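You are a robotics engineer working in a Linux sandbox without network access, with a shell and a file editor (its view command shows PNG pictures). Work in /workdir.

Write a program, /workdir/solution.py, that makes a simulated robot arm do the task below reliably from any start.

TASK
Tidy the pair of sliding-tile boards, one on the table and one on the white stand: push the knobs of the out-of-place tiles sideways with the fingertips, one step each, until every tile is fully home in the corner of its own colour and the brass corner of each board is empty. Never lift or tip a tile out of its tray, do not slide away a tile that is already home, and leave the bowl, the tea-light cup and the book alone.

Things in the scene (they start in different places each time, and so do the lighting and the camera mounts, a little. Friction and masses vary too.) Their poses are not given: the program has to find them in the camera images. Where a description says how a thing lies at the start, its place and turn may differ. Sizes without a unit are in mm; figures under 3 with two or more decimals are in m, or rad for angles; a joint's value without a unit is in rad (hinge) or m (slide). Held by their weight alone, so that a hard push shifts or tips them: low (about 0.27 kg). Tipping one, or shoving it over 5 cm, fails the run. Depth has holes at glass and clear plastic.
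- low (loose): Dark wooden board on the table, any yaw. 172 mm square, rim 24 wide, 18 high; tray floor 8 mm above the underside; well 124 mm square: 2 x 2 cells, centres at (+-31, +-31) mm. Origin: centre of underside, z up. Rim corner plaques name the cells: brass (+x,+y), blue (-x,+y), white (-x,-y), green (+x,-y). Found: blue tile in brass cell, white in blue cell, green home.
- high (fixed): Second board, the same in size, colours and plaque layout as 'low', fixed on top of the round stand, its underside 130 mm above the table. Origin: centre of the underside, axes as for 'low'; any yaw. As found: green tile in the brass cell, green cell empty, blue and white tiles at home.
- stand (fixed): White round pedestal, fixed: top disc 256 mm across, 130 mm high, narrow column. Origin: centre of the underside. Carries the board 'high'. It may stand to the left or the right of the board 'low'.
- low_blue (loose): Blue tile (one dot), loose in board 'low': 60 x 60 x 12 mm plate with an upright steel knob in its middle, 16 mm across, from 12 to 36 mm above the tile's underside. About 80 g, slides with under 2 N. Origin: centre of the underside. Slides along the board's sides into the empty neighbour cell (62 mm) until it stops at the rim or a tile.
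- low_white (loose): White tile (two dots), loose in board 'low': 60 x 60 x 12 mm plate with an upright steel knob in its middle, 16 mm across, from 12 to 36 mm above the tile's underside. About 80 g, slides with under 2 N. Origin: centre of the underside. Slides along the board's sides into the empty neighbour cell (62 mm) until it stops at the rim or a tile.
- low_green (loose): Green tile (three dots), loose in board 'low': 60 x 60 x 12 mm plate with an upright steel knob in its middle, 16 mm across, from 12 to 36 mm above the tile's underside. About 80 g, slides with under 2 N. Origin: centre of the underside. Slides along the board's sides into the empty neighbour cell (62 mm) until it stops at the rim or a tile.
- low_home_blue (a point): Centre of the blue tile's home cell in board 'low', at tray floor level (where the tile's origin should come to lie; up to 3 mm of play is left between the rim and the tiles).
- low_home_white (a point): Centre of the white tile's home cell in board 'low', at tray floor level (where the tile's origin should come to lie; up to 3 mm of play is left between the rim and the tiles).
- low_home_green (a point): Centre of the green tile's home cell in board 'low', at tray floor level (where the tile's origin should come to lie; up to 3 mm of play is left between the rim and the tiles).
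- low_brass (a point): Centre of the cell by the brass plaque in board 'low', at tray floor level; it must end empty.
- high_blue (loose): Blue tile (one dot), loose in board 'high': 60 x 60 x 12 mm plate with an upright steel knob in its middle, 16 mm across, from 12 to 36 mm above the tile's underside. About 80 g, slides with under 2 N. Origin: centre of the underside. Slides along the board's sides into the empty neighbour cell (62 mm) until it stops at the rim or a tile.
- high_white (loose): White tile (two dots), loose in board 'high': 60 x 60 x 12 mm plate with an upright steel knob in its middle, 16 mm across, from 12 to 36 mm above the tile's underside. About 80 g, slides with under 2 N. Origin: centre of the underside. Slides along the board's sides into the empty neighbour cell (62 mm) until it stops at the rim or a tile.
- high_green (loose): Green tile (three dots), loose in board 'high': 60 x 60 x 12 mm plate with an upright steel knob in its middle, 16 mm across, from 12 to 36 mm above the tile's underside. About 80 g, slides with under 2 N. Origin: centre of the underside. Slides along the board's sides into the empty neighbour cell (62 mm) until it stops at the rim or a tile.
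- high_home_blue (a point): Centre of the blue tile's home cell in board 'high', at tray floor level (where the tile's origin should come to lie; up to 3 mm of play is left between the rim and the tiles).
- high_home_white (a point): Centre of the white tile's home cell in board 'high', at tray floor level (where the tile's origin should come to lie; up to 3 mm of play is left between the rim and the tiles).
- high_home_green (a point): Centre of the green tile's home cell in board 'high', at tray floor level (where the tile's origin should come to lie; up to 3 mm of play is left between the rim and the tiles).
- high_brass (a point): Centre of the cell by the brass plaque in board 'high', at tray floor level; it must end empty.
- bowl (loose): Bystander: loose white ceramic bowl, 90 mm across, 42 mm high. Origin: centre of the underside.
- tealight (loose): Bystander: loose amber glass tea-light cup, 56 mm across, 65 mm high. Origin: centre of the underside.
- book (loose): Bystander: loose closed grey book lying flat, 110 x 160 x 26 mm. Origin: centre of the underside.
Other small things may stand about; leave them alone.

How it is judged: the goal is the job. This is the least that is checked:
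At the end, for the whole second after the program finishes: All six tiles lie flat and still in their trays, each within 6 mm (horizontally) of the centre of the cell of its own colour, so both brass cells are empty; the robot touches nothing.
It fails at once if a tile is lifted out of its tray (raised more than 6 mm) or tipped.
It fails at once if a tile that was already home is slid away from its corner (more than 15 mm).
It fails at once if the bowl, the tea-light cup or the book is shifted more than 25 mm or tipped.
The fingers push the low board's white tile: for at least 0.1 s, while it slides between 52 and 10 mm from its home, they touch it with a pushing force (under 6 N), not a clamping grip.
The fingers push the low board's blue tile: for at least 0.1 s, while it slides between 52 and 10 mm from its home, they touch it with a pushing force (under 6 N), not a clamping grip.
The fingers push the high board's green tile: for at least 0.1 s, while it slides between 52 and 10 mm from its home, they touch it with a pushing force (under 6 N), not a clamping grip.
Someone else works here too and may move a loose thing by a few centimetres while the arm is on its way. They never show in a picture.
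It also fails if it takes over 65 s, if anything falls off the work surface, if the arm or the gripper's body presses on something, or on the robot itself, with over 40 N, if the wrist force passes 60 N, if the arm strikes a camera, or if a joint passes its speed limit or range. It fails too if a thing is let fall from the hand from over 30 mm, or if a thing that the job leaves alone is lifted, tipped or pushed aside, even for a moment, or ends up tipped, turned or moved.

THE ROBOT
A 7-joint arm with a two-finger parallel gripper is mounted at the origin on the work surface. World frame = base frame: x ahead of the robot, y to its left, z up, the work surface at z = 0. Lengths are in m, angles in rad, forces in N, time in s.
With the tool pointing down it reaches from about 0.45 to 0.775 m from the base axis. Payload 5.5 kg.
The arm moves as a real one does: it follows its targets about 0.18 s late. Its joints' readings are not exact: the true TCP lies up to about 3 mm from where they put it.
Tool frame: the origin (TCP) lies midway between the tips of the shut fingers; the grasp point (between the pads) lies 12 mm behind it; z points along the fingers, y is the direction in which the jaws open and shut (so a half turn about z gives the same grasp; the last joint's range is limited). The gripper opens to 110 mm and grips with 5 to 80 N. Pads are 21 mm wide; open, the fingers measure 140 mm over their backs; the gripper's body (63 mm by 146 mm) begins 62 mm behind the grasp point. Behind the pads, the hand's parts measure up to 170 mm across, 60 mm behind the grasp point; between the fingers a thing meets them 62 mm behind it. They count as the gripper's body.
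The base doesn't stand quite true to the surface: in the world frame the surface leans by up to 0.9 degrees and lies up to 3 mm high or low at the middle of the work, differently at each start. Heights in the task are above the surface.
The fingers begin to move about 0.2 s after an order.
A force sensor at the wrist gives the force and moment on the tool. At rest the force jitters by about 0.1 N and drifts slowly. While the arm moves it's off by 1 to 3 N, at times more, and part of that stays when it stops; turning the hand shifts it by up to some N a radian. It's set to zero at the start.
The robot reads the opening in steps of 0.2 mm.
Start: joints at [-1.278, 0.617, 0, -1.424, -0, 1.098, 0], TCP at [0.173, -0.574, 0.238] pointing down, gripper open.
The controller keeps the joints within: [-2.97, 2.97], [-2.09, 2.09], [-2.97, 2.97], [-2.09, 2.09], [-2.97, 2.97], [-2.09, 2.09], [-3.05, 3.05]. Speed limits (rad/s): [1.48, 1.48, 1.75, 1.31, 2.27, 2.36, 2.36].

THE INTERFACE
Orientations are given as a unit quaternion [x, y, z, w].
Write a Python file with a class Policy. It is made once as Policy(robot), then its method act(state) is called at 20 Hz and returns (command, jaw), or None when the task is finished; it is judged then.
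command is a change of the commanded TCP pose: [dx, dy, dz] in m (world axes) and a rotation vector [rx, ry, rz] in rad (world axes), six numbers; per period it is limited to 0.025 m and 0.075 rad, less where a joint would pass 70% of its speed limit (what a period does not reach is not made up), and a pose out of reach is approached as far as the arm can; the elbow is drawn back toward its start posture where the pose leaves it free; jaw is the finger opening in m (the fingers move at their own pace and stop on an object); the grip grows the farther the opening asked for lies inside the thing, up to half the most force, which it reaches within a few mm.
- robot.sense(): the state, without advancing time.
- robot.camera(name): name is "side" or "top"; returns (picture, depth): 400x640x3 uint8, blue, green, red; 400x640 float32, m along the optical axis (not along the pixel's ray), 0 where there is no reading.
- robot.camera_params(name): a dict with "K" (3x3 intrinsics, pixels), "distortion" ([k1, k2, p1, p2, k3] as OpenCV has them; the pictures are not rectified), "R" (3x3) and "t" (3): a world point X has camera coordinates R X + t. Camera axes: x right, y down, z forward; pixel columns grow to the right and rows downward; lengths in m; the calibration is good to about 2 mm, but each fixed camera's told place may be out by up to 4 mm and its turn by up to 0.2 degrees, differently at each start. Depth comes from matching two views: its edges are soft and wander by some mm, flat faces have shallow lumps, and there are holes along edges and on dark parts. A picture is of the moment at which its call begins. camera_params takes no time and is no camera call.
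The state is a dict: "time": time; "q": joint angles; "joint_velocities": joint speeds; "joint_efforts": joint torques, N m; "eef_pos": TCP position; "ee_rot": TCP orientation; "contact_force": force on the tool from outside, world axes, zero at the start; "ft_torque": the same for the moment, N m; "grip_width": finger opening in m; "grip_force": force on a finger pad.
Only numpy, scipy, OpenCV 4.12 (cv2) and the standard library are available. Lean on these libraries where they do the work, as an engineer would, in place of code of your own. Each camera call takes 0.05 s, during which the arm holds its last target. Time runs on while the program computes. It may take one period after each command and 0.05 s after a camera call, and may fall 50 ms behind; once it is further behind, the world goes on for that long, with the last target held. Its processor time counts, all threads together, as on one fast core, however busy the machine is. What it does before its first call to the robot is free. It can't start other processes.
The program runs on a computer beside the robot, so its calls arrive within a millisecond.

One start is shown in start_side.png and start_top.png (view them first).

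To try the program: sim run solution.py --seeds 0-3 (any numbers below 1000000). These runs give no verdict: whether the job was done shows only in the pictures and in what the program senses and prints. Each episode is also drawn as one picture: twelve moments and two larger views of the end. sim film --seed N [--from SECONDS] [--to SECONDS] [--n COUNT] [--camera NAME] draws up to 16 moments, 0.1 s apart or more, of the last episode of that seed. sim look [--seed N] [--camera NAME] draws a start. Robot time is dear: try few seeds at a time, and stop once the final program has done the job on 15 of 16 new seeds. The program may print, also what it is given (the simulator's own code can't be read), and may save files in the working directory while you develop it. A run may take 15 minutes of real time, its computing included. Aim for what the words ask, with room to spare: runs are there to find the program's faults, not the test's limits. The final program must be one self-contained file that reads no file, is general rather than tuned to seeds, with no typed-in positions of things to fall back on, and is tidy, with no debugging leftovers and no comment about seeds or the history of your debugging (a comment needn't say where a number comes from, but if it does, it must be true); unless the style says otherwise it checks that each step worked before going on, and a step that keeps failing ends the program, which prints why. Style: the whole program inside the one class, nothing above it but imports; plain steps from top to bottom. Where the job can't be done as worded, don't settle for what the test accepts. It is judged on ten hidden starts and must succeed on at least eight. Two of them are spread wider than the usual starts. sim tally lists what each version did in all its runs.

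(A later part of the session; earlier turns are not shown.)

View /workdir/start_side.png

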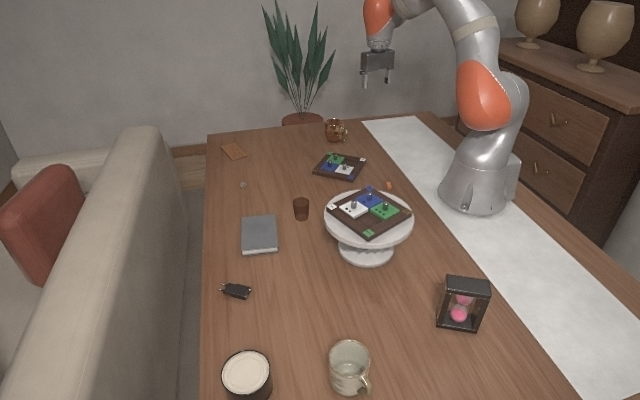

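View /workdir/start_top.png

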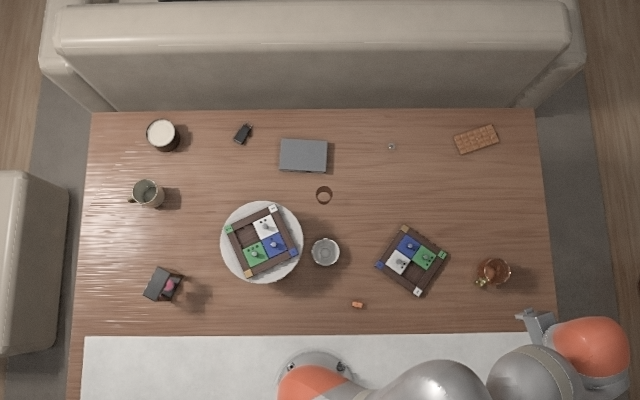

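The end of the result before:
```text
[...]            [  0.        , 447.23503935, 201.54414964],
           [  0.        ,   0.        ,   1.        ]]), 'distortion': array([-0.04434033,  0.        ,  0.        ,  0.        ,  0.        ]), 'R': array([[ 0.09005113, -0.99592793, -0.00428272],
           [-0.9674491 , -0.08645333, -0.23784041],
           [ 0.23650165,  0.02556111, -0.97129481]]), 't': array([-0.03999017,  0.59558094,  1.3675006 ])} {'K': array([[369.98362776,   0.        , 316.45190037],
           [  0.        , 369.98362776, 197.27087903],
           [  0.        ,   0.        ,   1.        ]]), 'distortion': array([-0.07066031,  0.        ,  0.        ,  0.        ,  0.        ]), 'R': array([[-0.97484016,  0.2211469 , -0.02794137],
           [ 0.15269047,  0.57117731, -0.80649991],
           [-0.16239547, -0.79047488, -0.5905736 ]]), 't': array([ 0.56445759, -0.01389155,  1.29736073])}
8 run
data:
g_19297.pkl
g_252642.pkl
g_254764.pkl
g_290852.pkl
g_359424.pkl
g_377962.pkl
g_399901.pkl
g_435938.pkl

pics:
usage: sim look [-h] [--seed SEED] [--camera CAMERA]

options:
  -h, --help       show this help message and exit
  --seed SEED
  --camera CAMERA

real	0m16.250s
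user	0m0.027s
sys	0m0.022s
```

```bash
cd /workdir; cat > v.py <<'E'
import pickle,glob,cv2,numpy as np,os
fs=sorted(glob.glob('data/g_*.pkl'),key=os.path.getmtime)
D=[pickle.load(open(f,'rb')) for f in fs]
ims=[cv2.resize(d['top'][0][0][110:360,130:530],None,fx=1.6,fy=1.6,interpolation=cv2.INTER_CUBIC) for d in D]
cv2.imwrite('a.png',np.vstack([np.hstack(ims[i:i+2]) for i in range(0,8,2)]))
d=D[0]
im,z=d['top'][0]
c=cv2.resize(im[190:310,210:460],None,fx=6,fy=6,interpolation=cv2.INTER_CUBIC)
p=d['top_p']
u,v=np.meshgrid(np.arange(640.),np.arange(400.))
n=cv2.undistortPoints(np.stack([u,v],-1).reshape(-1,1,2),p['K'],p['distortion']).reshape(400,640,2)
X=(np.dstack([n,np.ones((400,640))])*z[...,None]-p['t'])@p['R']
h=X[190:310,210:460,2]; h=np.where(h>.09,h-.13,h)
hh=cv2.applyColorMap(np.clip((h+.01)/.06*255,0,255).astype(np.uint8),cv2.COLORMAP_TURBO); hh[z[190:310,210:460]==0]=0
cv2.imwrite('b.png',np.vstack([c,cv2.resize(hh,None,fx=6,fy=6,interpolation=cv2.INTER_NEAREST)]))
for d in D: print([(-d[k]['R'].T@d[k]['t']).round(3) for k in('top_p','side_p')])
E
python3 v.py
```

View /workdir/a.png

View /workdir/b.png

```text
[array([ 0.285, -0.019,  1.467]), array([0.787, 0.917, 0.748])]
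[array([0.288, 0.004, 1.491]), array([0.795, 0.938, 0.748])]
[array([ 0.27 , -0.002,  1.485]), array([0.755, 0.942, 0.742])]
[array([0.275, 0.005, 1.489]), array([0.78 , 0.932, 0.783])]
[array([ 0.322, -0.015,  1.485]), array([0.795, 0.92 , 0.752])]
[array([ 0.279, -0.004,  1.478]), array([0.77 , 0.925, 0.767])]
[array([ 0.256, -0.023,  1.47 ]), array([0.763, 0.909, 0.771])]
[array([ 0.283, -0.006,  1.497]), array([0.808, 0.913, 0.765])]
```

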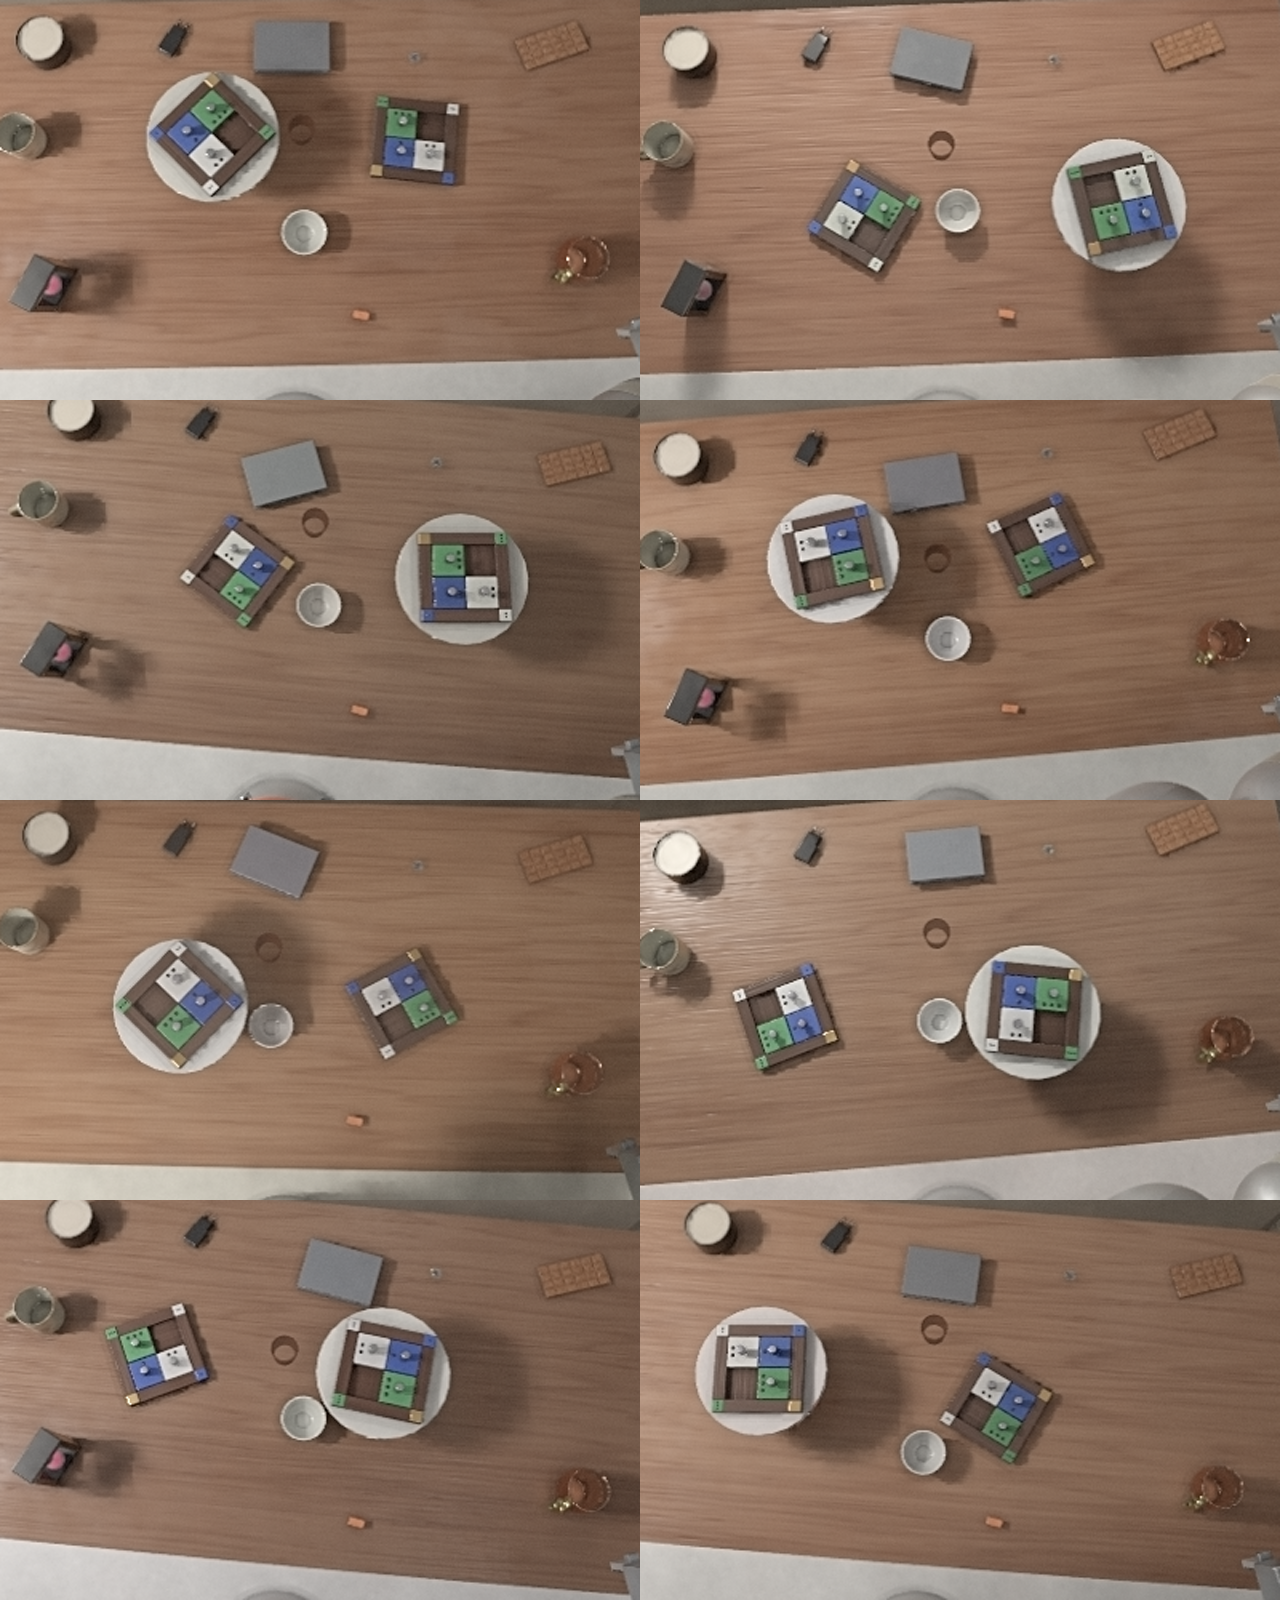

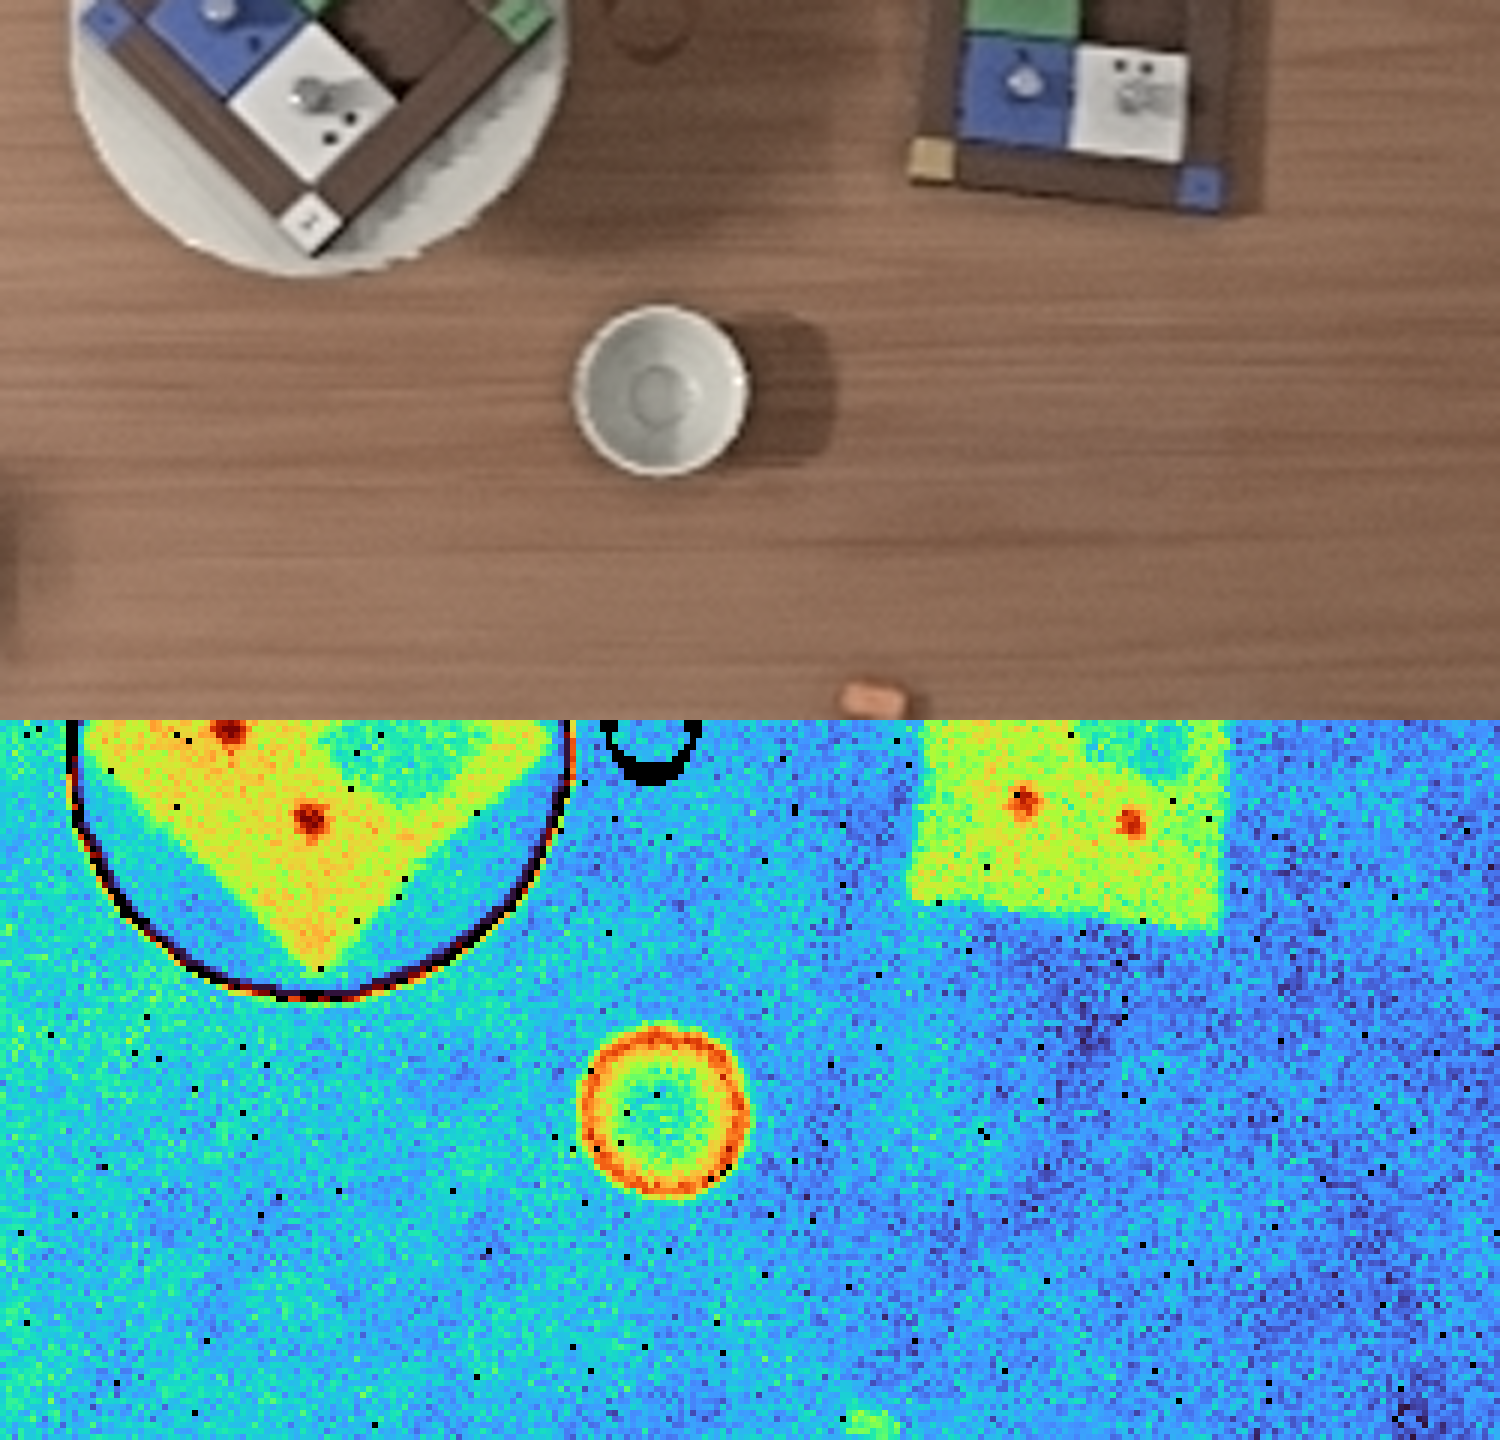

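```bash
cd /workdir; cat > ex1.py <<'E'
import numpy as np, pickle
from scipy.spatial.transform import Rotation as Ro
class Policy:
    def __init__(s, robot):
        s.r=robot; s.g=s.run(); s.log=[]; s.shots=[]
    def act(s, st):
        s.st=st
        c=next(s.g,None)
        s.log.append((st,s.p.copy()))
        if c is None: pickle.dump((s.log,s.shots,{n:s.r.camera_params(n) for n in('top','side')}),open('data/ex1.pkl','wb'))
        return c
    def go(s,p,yaw,v=.3,hold=10):
        d=np.array(p)-s.p; dy=yaw-s.yaw
        n=int(max(np.linalg.norm(d)/v,abs(dy)/.9,.3)*20)
        u=np.linspace(0,1,n+1); u=u*u*(3-2*u) if v>.05 else u
        for k in np.diff(u):
            s.p=s.p+d*k
            yield np.r_[d*k,0,0,dy*k],0.
        s.yaw=yaw
        for _ in range(hold): yield np.zeros(6),0.
        print(round(s.st['time'],2),p,(s.st['eef_pos']-p).round(4),s.st['contact_force'].round(2),s.st['q'].round(2),s.st['grip_width'],s.st['grip_force'])
    def shot(s): s.shots.append((s.st,s.r.camera('top'),s.r.camera('side')))
    def run(s):
        s.p=s.st['eef_pos'].copy(); y=Ro.from_quat(s.st['ee_rot']).as_matrix()[:,1]; s.yaw=np.arctan2(y[1],y[0]); print(s.yaw)
        s.shot()
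        yield from s.go([.45,-.42,.24],.8)
        yield from s.go([.62,-.25,.24],1.57); s.shot()
        yield from s.go([.58,-.29,.08],1.57); s.shot()
        yield from s.go([.58,-.29,.07],0.); s.shot()
        yield from s.go([.63,-.29,.07],0.,.03); s.shot()
        yield from s.go([.64,-.29,.07],0.,.008)
        yield from s.go([.62,-.25,.26],1.57)
        yield from s.go([.6,.13,.26],1.57)
        yield from s.go([.6,.13,.20],1.57); s.shot()
        yield from s.go([.56,.48,.42],2.65); s.shot()
        yield from s.go([.56,.48,.42],1.08); s.shot()
E
sim run ex1.py --seeds 0; cat > v.py <<'E'
import pickle,cv2,numpy as np
log,sh,P=pickle.load(open('data/ex1.pkl','rb'))
cv2.imwrite('a.png',np.vstack([np.hstack([cv2.resize(s[1][0][110:360,130:530],None,fx=1.6,fy=1.6,interpolation=2),cv2.resize(s[2][0][70:270,150:470],None,fx=2,fy=2,interpolation=2)]) for s in sh[1:6]]))
o=[]
for s in sh[6:]:
    p=P['side'];uv=cv2.projectPoints(s[0]['eef_pos'][None],cv2.Rodrigues(p['R'])[0],p['t'],p['K'],p['distortion'])[0].ravel();print(uv)
    u,v=uv.astype(int); im=cv2.copyMakeBorder(s[2][0],150,150,150,150,0)[v+30:v+170,u+80:u+220]
    im=cv2.resize(im,None,fx=5,fy=5,interpolation=2);cv2.circle(im,(352,602),3,(0,0,255),-1);o.append(im)
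cv2.imwrite('b.png',np.hstack(o))
for st,p in log[::3]: print(round(st['time'],2),(p*1e3).round(1),((st['eef_pos']-p)*1e3).round(1),st['contact_force'].round(2))
E
python3 v.py; python3 -c "import matplotlib"
```

View /workdir/a.png

View /workdir/b.png

```text
seed 0: ran (21.0 s, 0.05 s of it while the program computed)
  peaks (forces smoothed over 0.04 s; joint_speed as a share of its limit): {'wrist_N': 3.97, 'joint_speed': 0.7}
  printed:
    0.29278195294946385
    1.65 [0.45, -0.42, 0.24] [-0.0001 -0.     -0.    ] [-2.99  0.16  0.06] [-0.83  0.65  0.12 -1.37 -0.08  1.13  0.07] 0.000464 0.0
    3.0 [0.62, -0.25, 0.24] [-0.0001 -0.0001 -0.    ] [-6.38 -3.45 -0.07] [-0.5   0.78  0.21 -1.15 -0.16  1.22 -0.29] 0.000464 0.0
    4.15 [0.58, -0.29, 0.08] [0.     0.0001 0.0002] [-6.63 -2.69  0.08] [-0.54  0.93  0.12 -1.32 -0.12  0.9  -0.39] 0.000464 0.0
    6.45 [0.58, -0.29, 0.07] [-0.  0. -0.] [ 1.57 -0.36 -0.08] [-0.36  0.95 -0.18 -1.32  0.19  0.89  0.99] 0.000464 0.0
    8.7 [0.63, -0.29, 0.07] [-0.0001  0.     -0.    ] [ 1.53 -0.49 -0.01] [-0.39  1.03 -0.08 -1.13  0.08  0.98  1.1 ] 0.000464 0.0
    10.55 [0.64, -0.29, 0.07] [-0.  0. -0.] [ 1.62 -0.42  0.07] [-0.41  1.05 -0.04 -1.08  0.04  1.    1.13] 0.000464 0.0
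    12.75 [0.62, -0.25, 0.26] [-0. -0. -0.] [-6.42 -3.05  0.03] [-0.5   0.76  0.21 -1.13 -0.15  1.26 -0.3 ] 0.000464 0.0
    14.5 [0.6, 0.13, 0.26] [-0.     -0.0001 -0.    ] [-6.41 -3.    0.04] [ 0.12  0.63  0.15 -1.35 -0.1   1.17  0.28] 0.000464 0.0
    15.3 [0.6, 0.13, 0.2] [-0.      0.      0.0002] [-6.4  -3.13  0.08] [ 0.15  0.69  0.11 -1.41 -0.08  1.05  0.27] 0.000464 0.0
    17.25 [0.56, 0.48, 0.42] [ 0.0048 -0.0347 -0.0221] [-6.7  -8.47  0.04] [ 0.6   0.88  0.24 -0.57 -0.18  1.7  -0.25] 0.000464 0.0
    19.55 [0.56, 0.48, 0.42] [ 0.0048 -0.0346 -0.022 ] [-4.06 -0.64 -0.42] [ 0.68  0.88 -0.04 -0.56  0.03  1.7   1.26] 0.000464 0.0
seed 0 drawn, picture: /workdir/pics/film_9_0.png
1 run
[389.3597205  202.26933463]
[389.38049965 202.24916169]
0.0 [ 175.  -573.5  237.5] [-1.8 -1.  -0. ] [0. 0. 0.]
0.25 [ 199.5 -559.8  237.8] [-25.  -13.9  -0.2] [-1.71 -0.94 -0.04]
0.4 [ 245.  -534.4  238.2] [-55.2 -30.9  -0.5] [-3.37 -1.16  0.59]
0.55 [ 301.7 -502.8  238.7] [-75.8 -43.1  -0.7] [-2.47 -0.35 -1.34]
0.7 [ 360.1 -470.2  239.2] [-83.2 -48.   -0.8] [-3.02 -0.36  0.07]
0.85 [ 410.4 -442.1  239.6] [-76.7 -44.7  -0.7] [-1.28 -1.06  0.21]
1.0 [ 442.9 -423.9  239.9] [-56.2 -33.   -0.5] [-0.79  0.9  -0.82]
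1.15 [ 450. -420.  240.] [-23.6 -14.1  -0.2] [ 0.08  1.24 -0.04]
1.3 [ 450. -420.  240.] [-5.3 -3.2 -0.1] [-2.27  0.41 -0.09]
1.45 [ 450. -420.  240.] [-1.  -0.6 -0. ] [-2.82 -0.09 -0.05]
1.6 [ 450. -420.  240.] [-0.2 -0.1 -0. ] [-3.1   0.16 -0.32]
1.75 [ 464. -406.  240.] [-13.9 -13.8  -0. ] [-3.43 -0.57 -0.38]
1.9 [ 498.6 -371.4  240. ] [-40.2 -40.4   0. ] [-4.96 -2.36 -0.  ]
2.05 [ 542.5 -327.5  240. ] [-58.1 -58.9  -0. ] [-4.05 -1.83  0.16]
2.2 [ 584.5 -285.5  240. ] [-60.9 -62.6  -0. ] [-6.53 -2.05  0.17]
2.35 [ 613.5 -256.5  240. ] [-47.9 -49.7   0. ] [-4.61 -1.05 -0.37]
2.5 [ 620. -250.  240.] [-20.6 -21.7   0. ] [-4.62 -0.76 -0.32]
2.65 [ 620. -250.  240.] [-4.7 -4.9 -0.1] [-4.73 -1.61 -0.1 ]
2.8 [ 620. -250.  240.] [-0.9 -0.9 -0. ] [-5.9  -2.82 -0.3 ]
2.95 [ 620. -250.  240.] [-0.2 -0.2 -0. ] [-6.34 -3.03 -0.09]
3.2 [ 612.7 -257.3  210.8] [ 7.2  7.2 28.7] [-6.18 -2.93  1.55]
3.35 [ 597.3 -272.7  149.1] [18.9 18.3 73.5] [-5.82 -3.07  4.08]
3.5 [ 583.5 -286.5   93.9] [21.5 19.8 81. ] [-5.21 -2.32  0.16]
3.65 [ 580. -290.   80.] [10.9  9.5 39.6] [-7.56 -3.87 -3.35]
3.8 [ 580. -290.   80.] [2.3 2.2 9.1] [-6.82 -3.88 -2.14]
3.95 [ 580. -290.   80.] [0.4 0.5 1.7] [-6.59 -2.92 -0.55]
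4.1 [ 580. -290.   80.] [0.1 0.1 0.3] [-6.48 -3.04 -0.05]
4.35 [ 580.  -290.    79.8] [0.  0.  0.3] [-6.38 -3.    0.16]
4.5 [ 580.  -290.    79.2] [-0.  -0.   0.7] [-6.13 -2.83  0.12]
4.65 [ 580.  -290.    78.3] [-0.1 -0.   1.1] [-5.8  -2.49 -0.08]
4.8 [ 580.  -290.    77.1] [-0.1  0.   1.4] [-5.87 -2.15 -0.27]
4.95 [ 580.  -290.    75.9] [-0.1  0.   1.6] [-4.73 -1.13  0.07]
5.1 [ 580.  -290.    74.6] [-0.1  0.1  1.8] [-4.94 -0.54 -0.64]
5.25 [ 580.  -290.    73.3] [-0.1  0.1  1.8] [-3.16 -1.5   0.38]
5.4 [ 580.  -290.    72.1] [-0.1  0.1  1.7] [-2.44  0.66 -0.88]
5.55 [ 580.  -290.    71.1] [-0.1  0.   1.5] [-0.81  0.41  1.02]
5.7 [ 580.  -290.    70.4] [-0.1  0.1  1.1] [ 0.1  -0.18  0.35]
5.85 [ 580. -290.   70.] [-0.   0.   0.7] [ 1.11 -0.39 -0.1 ]
6.0 [ 580. -290.   70.] [0.  0.  0.2] [ 1.94 -0.08  0.38]
6.15 [ 580. -290.   70.] [0.  0.  0.1] [ 1.62 -0.41 -0.07]
6.3 [ 580. -290.   70.] [-0.  0. -0.] [ 1.48 -0.52 -0.05]
6.45 [ 581.5 -290.    70. ] [-1.5  0.  -0. ] [ 1.57 -0.36 -0.08]
6.7 [ 586.1 -290.    70. ] [-5.3 -0.  -0. ] [ 1.6  -0.37  0.13]
6.85 [ 590.6 -290.    70. ] [-6.4  0.  -0. ] [ 1.79 -0.53  0.23]
7.0 [ 595.2 -290.    70. ] [-6.6  0.  -0. ] [ 1.33 -0.22  0.01]
7.15 [ 599.7 -290.    70. ] [-6.7  0.  -0. ] [ 1.47 -0.22  0.3 ]
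7.3 [ 604.2 -290.    70. ] [-6.7  0.  -0. ] [ 1.52 -0.55 -0.25]
7.45 [ 608.8 -290.    70. ] [-6.7  0.  -0. ] [ 1.51 -0.35 -0.1 ]
7.6 [ 613.3 -290.    70. ] [-6.7  0.  -0. ] [ 1.51 -0.36 -0.19]
7.75 [ 617.9 -290.    70. ] [-6.7  0.  -0. ] [ 1.17 -0.29 -0.09]
7.9 [ 622.4 -290.    70. ] [-6.7  0.  -0. ] [ 1.42 -0.09  0.17]
8.05 [ 627. -290.   70.] [-6.7  0.  -0. ] [ 1.51 -0.1  -0.41]
8.2 [ 630. -290.   70.] [-5.2  0.  -0. ] [ 1.27 -0.41  0.05]
8.35 [ 630. -290.   70.] [-1.4  0.  -0. ] [ 1.44 -0.88  0.48]
8.5 [ 630. -290.   70.] [-0.3  0.  -0. ] [ 1.67 -0.4   0.02]
8.65 [ 630. -290.   70.] [-0.1  0.  -0. ] [ 1.51 -0.72 -0.15]
8.9 [ 631.2 -290.    70. ] [-1.2  0.  -0. ] [ 1.16 -0.57 -0.13]
9.05 [ 632.4 -290.    70. ] [-1.6  0.   0. ] [ 1.17 -0.82 -0.06]
9.2 [ 633.6 -290.    70. ] [-1.8 -0.  -0. ] [ 1.39 -0.71 -0.09]
9.35 [ 634.8 -290.    70. ] [-1.8  0.  -0. ] [ 1.64 -0.59 -0.04]
9.5 [ 636. -290.   70.] [-1.8  0.   0. ] [ 1.25 -0.55 -0.19]
9.65 [ 637.2 -290.    70. ] [-1.8  0.  -0. ] [ 1.49 -0.89  0.16]
9.8 [ 638.4 -290.    70. ] [-1.8 -0.  -0. ] [ 1.44 -0.52 -0.12]
9.95 [ 639.6 -290.    70. ] [-1.8  0.  -0. ] [ 1.43 -0.54  0.17]
10.1 [ 640. -290.   70.] [-1. -0. -0.] [ 1.51 -0.63  0.13]
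10.25 [ 640. -290.   70.] [-0.2  0.  -0. ] [ 1.26 -0.53  0.23]
10.4 [ 640. -290.   70.] [-0.  0.  0.] [ 1.46 -0.51  0.03]
10.55 [ 639.9 -289.9   70.5] [ 0.  -0.1 -0.5] [ 1.62 -0.42  0.07]
10.7 [ 639.2 -288.5   77.3] [ 0.7 -1.4 -6.9] [ 1.95 -0.73 -0.18]
10.85 [ 637.8 -285.6   90.8] [  1.6  -3.4 -16.3] [ 1.09 -0.99 -1.23]
11.0 [ 635.8 -281.7  109.6] [  2.5  -5.1 -24.6] [ 1.28 -0.55 -1.27]
11.15 [ 633.5 -276.9  132.1] [  3.2  -6.4 -30.8] [-0.47  0.   -1.14]
11.3 [ 630.9 -271.8  156.6] [  3.7  -7.2 -34.8] [-1.43 -0.76  0.13]
11.45 [ 628.2 -266.5  181.7] [  4.   -7.6 -36.4] [-2.02 -0.6  -1.61]
11.6 [ 625.7 -261.4  205.7] [  3.9  -7.5 -35.8] [-3.69 -0.31 -0.07]
11.75 [ 623.5 -256.9  227.1] [  3.7  -6.8 -32.8] [-3.89 -1.99  0.31]
11.9 [ 621.6 -253.3  244.3] [  3.1  -5.8 -27.5] [-4.56 -1.86  0.14]
12.05 [ 620.4 -250.9  255.8] [  2.3  -4.2 -20. ] [-5.88 -1.66 -0.49]
12.2 [ 620. -250.  260.] [  1.2  -2.2 -10.1] [-6.   -2.97  1.28]
12.35 [ 620. -250.  260.] [ 0.4 -0.6 -2.6] [-6.05 -2.46  0.36]
12.5 [ 620. -250.  260.] [ 0.1 -0.1 -0.5] [-6.15 -2.82  0.11]
12.65 [ 620. -250.  260.] [ 0.1  0.  -0.1] [-6.13 -2.93 -0.  ]
12.8 [ 619.6 -243.1  260. ] [ 0.3 -6.9 -0. ] [-6.22 -2.94  0.01]
12.95 [ 617.9 -210.5  260. ] [  1.8 -35.5  -0.1] [-6.39 -5.67  0.27]
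13.1 [ 615.2 -158.2  260. ] [  3.7 -65.5  -0.1] [-5.99 -4.66 -0.52]
13.25 [611.8 -94.  260. ] [  5.4 -86.6   0. ] [-6.1  -4.41 -0.07]
13.4 [608.2 -26.  260. ] [  6.5 -96.6   0.1] [-5.77 -3.94 -0.25]
13.55 [604.8  38.2 260. ] [  6.7 -95.3   0.1] [-6.78 -2.28  0.07]
13.7 [602.1  90.5 260. ] [  6.  -82.5   0.1] [-6.42 -2.5  -0.31]
13.85 [600.4 123.1 260. ] [  4.3 -58.1   0. ] [-7.13 -1.5   0.41]
14.0 [600. 130. 260.] [  1.9 -24.    0. ] [-6.74 -0.09  0.94]
14.15 [600. 130. 260.] [ 0.4 -5.3  0. ] [-6.64 -0.88 -0.07]
14.3 [600. 130. 260.] [ 0.1 -1.  -0. ] [-6.36 -2.63  0.03]
14.45 [600. 130. 260.] [ 0.  -0.2 -0. ] [-6.55 -3.22 -0.02]
14.6 [600. 130. 230.] [ 0.  -0.  29.4] [-6.44 -2.91  1.87]
14.75 [600. 130. 200.] [ 0.4  0.1 42.3] [-6.41 -3.32  2.03]
14.9 [600. 130. 200.] [ 0.1  0.  13.2] [-7.04 -3.42 -3.17]
15.05 [600. 130. 200.] [-0.1  0.   2.6] [-6.56 -3.3  -0.31]
15.2 [600. 130. 200.] [-0.   0.   0.5] [-6.64 -3.27  0.04]
15.45 [599.4 135.5 203.4] [ 0.6 -5.4 -3.4] [-6.31 -3.08  0.15]
15.6 [596.4 161.6 219.8] [  3.2 -28.4 -17.8] [-5.8  -5.49 -0.92]
15.75 [591.5 204.  246.5] [  6.2 -53.1 -33.4] [-5.28 -5.76 -1.39]
15.9 [585.5 256.9 279.8] [  8.8 -71.2 -44.9] [-5.94 -5.31 -1.36]
16.05 [578.9 314.7 316.1] [ 10.6 -81.3 -51.5] [-6.53 -6.87 -0.58]
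16.2 [572.4 371.5 351.8] [ 11.4 -83.7 -53.2] [-7.23 -6.05 -0.88]
16.35 [566.7 421.6 383.3] [ 11.4 -84.1 -53.5] [-6.71 -6.67  0.38]
16.5 [562.4 459.2 406.9] [ 11.  -81.  -51.5] [-6.77 -6.55  0.82]
16.65 [560.2 478.6 419.1] [  9.5 -67.5 -42.9] [-6.58 -7.49  0.73]
16.8 [560. 480. 420.] [  6.7 -45.5 -29. ] [-6.22 -6.27  1.3 ]
16.95 [560. 480. 420.] [  5.2 -36.8 -23.5] [-6.36 -8.36  0.17]
17.1 [560. 480. 420.] [  4.8 -35.  -22.3] [-6.11 -8.29  0.32]
17.25 [560. 480. 420.] [  4.8 -34.7 -22.1] [-6.7  -8.47  0.04]
17.5 [560. 480. 420.] [  4.8 -34.6 -22. ] [-6.48 -8.73 -0.06]
17.65 [560. 480. 420.] [  4.8 -34.6 -22. ] [-6.43 -8.25 -0.62]
17.8 [560. 480. 420.] [  4.8 -34.6 -22. ] [-6.44 -7.85  0.42]
17.95 [560. 480. 420.] [  4.8 -34.6 -22. ] [-7.02 -6.19  0.51]
18.1 [560. 480. 420.] [  4.8 -34.6 -22. ] [-7.56 -6.52 -0.2 ]
18.25 [560. 480. 420.] [  4.8 -34.6 -22. ] [-7.83 -5.73 -0.51]
18.4 [560. 480. 420.] [  4.7 -34.6 -22. ] [-6.54 -3.6   0.09]
18.55 [560. 480. 420.] [  4.7 -34.6 -22. ] [-6.76 -2.62  0.41]
18.7 [560. 480. 420.] [  4.8 -34.6 -22. ] [-5.14 -2.2  -0.3 ]
18.85 [560. 480. 420.] [  4.8 -34.6 -22. ] [-5.11 -0.87 -0.29]
19.0 [560. 480. 420.] [  4.8 -34.6 -22. ] [-4.64 -1.61 -0.25]
19.15 [560. 480. 420.] [  4.8 -34.6 -22. ] [-4.   -0.88 -0.05]
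19.3 [560. 480. 420.] [  4.8 -34.6 -22. ] [-4.21 -0.59 -0.1 ]
19.45 [560. 480. 420.] [  4.8 -34.6 -22. ] [-4.19 -0.53 -0.06]
Traceback (most recent call last):
  File "<string>", line 1, in <module>
    import matplotlib
ModuleNotFoundError: No module named 'matplotlib'
```

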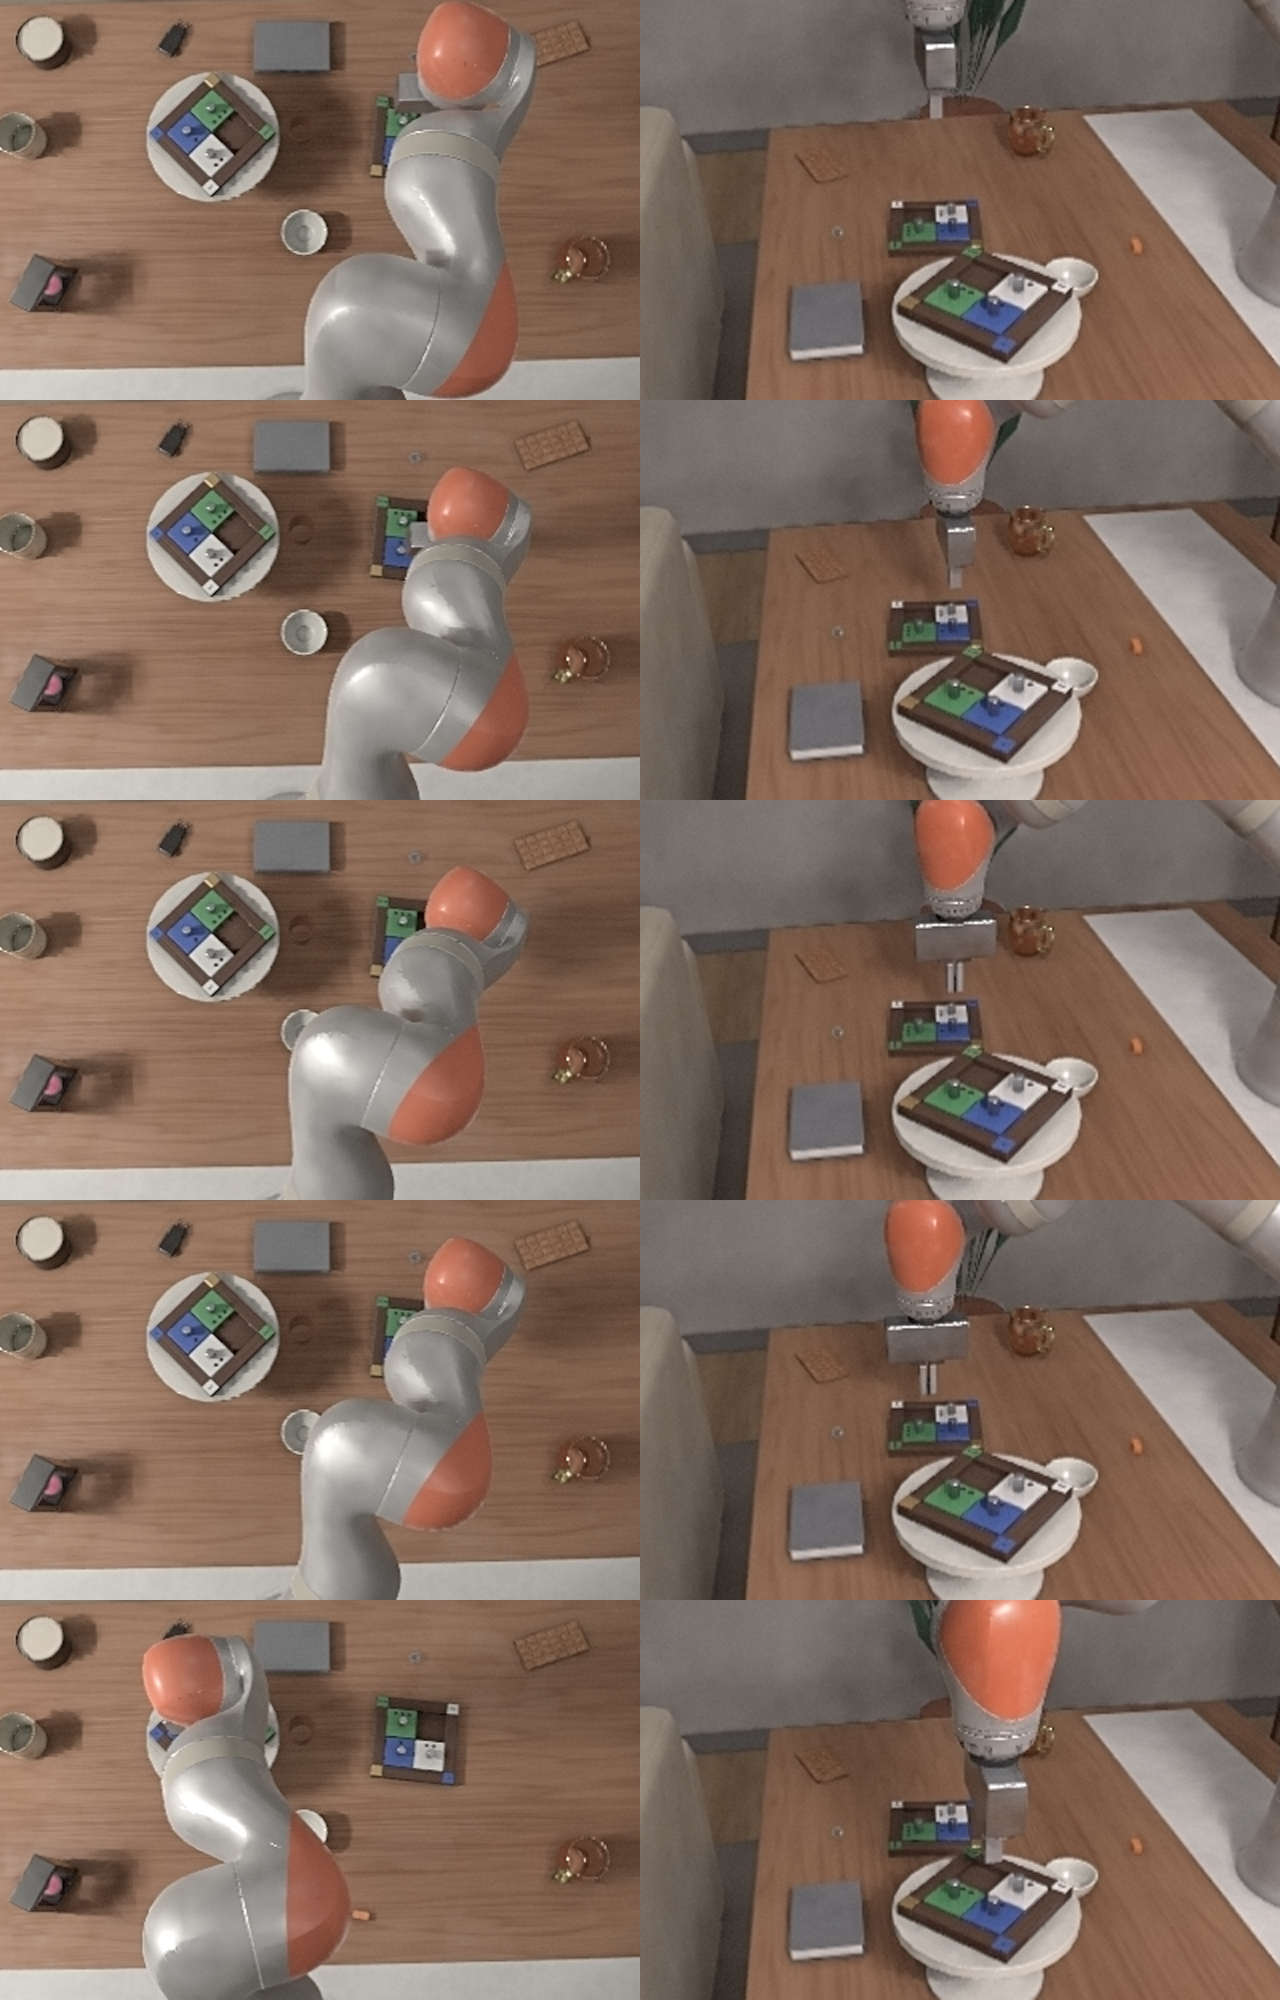

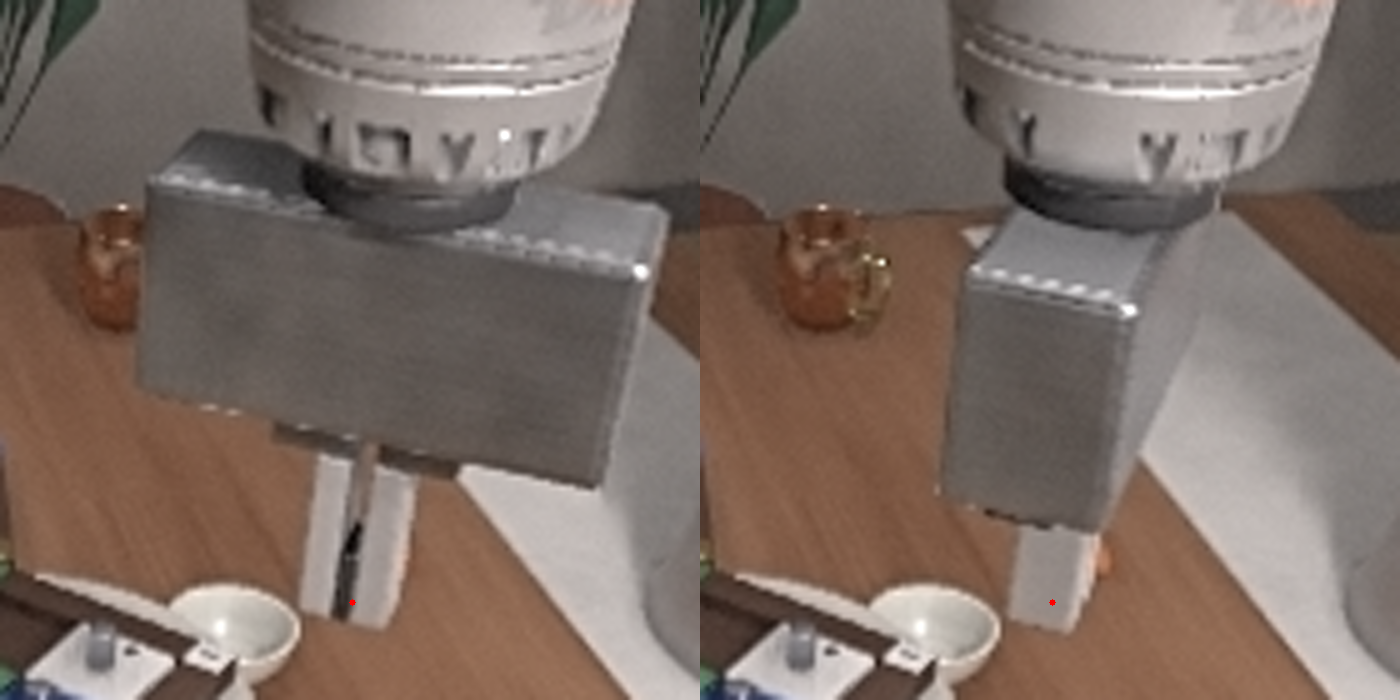

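```bash
cd /workdir; cat > v.py <<'E'
import pickle,glob,cv2,numpy as np,os
fs=sorted(glob.glob('data/g_*.pkl'),key=os.path.getmtime)
D=[pickle.load(open(f,'rb')) for f in fs]
u,v=np.meshgrid(np.arange(640.),np.arange(400.))
rows=[]
for d in D:
  r=[]
  for c in('top','side'):
    p=d[c+'_p'];im,z=d[c][0]
    n=cv2.undistortPoints(np.stack([u,v],-1).reshape(-1,1,2),p['K'],p['distortion']).reshape(400,640,2)
    X=(np.dstack([n,np.ones((400,640))])*z[...,None]-p['t'])@p['R']
    m=(z>0)&(abs(X[...,0]-.6)<.28)&(abs(X[...,1])<.5)&(abs(X[...,2])<.025)
    Q=X[m];A=np.c_[Q[:,0]-.6,Q[:,1],np.ones(len(Q))];k=np.ones(len(Q),bool)
    for t in(.01,.006,.006): w=np.linalg.lstsq(A[k],Q[k,2],rcond=None)[0];k=abs(A@w-Q[:,2])<t
    print(c,(w*1e3).round(1),(A@w-Q[:,2])[k].std().round(4),np.std((z-d[c][1][1])[m&(d[c][1][1]>0)]).round(4),np.std(im.astype(float)-d[c][1][0]).round(1),end=' | ')
    if c=='side':
      h=X[...,2];h=np.where(h>.1,h-.13,h)
      hh=cv2.applyColorMap(np.clip((h+.01)/.06*255,0,255).astype(np.uint8),cv2.COLORMAP_TURBO); hh[z==0]=0
      rows.append(np.hstack([cv2.resize(im[120:310,250:430],None,fx=4,fy=4,interpolation=2),cv2.resize(hh[120:310,250:430],None,fx=4,fy=4,interpolation=0)]))
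  print()
cv2.imwrite('a.png',np.vstack([rows[3],rows[5]]))
E
python3 v.py
```

View /workdir/a.png

```text
top [0.5 9.7 4.7] 0.0029 0.0049 2.1 | side [-3.  11.  -0.2] 0.0019 0.0036 2.2 | 
top [-13.5   3.3  -6.2] 0.0029 0.0051 2.0 | side [-13.6  -0.6  -1.1] 0.0019 0.0035 2.2 | 
top [16.1  2.5 -1.2] 0.0029 0.005 2.1 | side [15.3  1.3 -0.9] 0.0019 0.0034 2.3 | 
top [ 6.3 10.2 -2.4] 0.0029 0.0051 2.1 | side [ 5.9 13.1 -6. ] 0.002 0.0038 2.1 | 
top [-9.7  0.2  4.8] 0.0029 0.0049 2.2 | side [-8.2  2.7  3.2] 0.0019 0.0034 2.5 | 
top [ 0.1 14.1 -0.3] 0.0029 0.005 2.1 | side [ 1.  15.9 -1.4] 0.002 0.0034 2.2 | 
top [ 9.9 12.5  5.6] 0.0029 0.0049 2.1 | side [ 7.6 12.5  2.6] 0.0019 0.0033 2.2 | 
top [-9.1 -3.6  1.6] 0.0029 0.0051 2.2 | side [-10.4  -0.4  -0.9] 0.0019 0.0037 2.2 |
```

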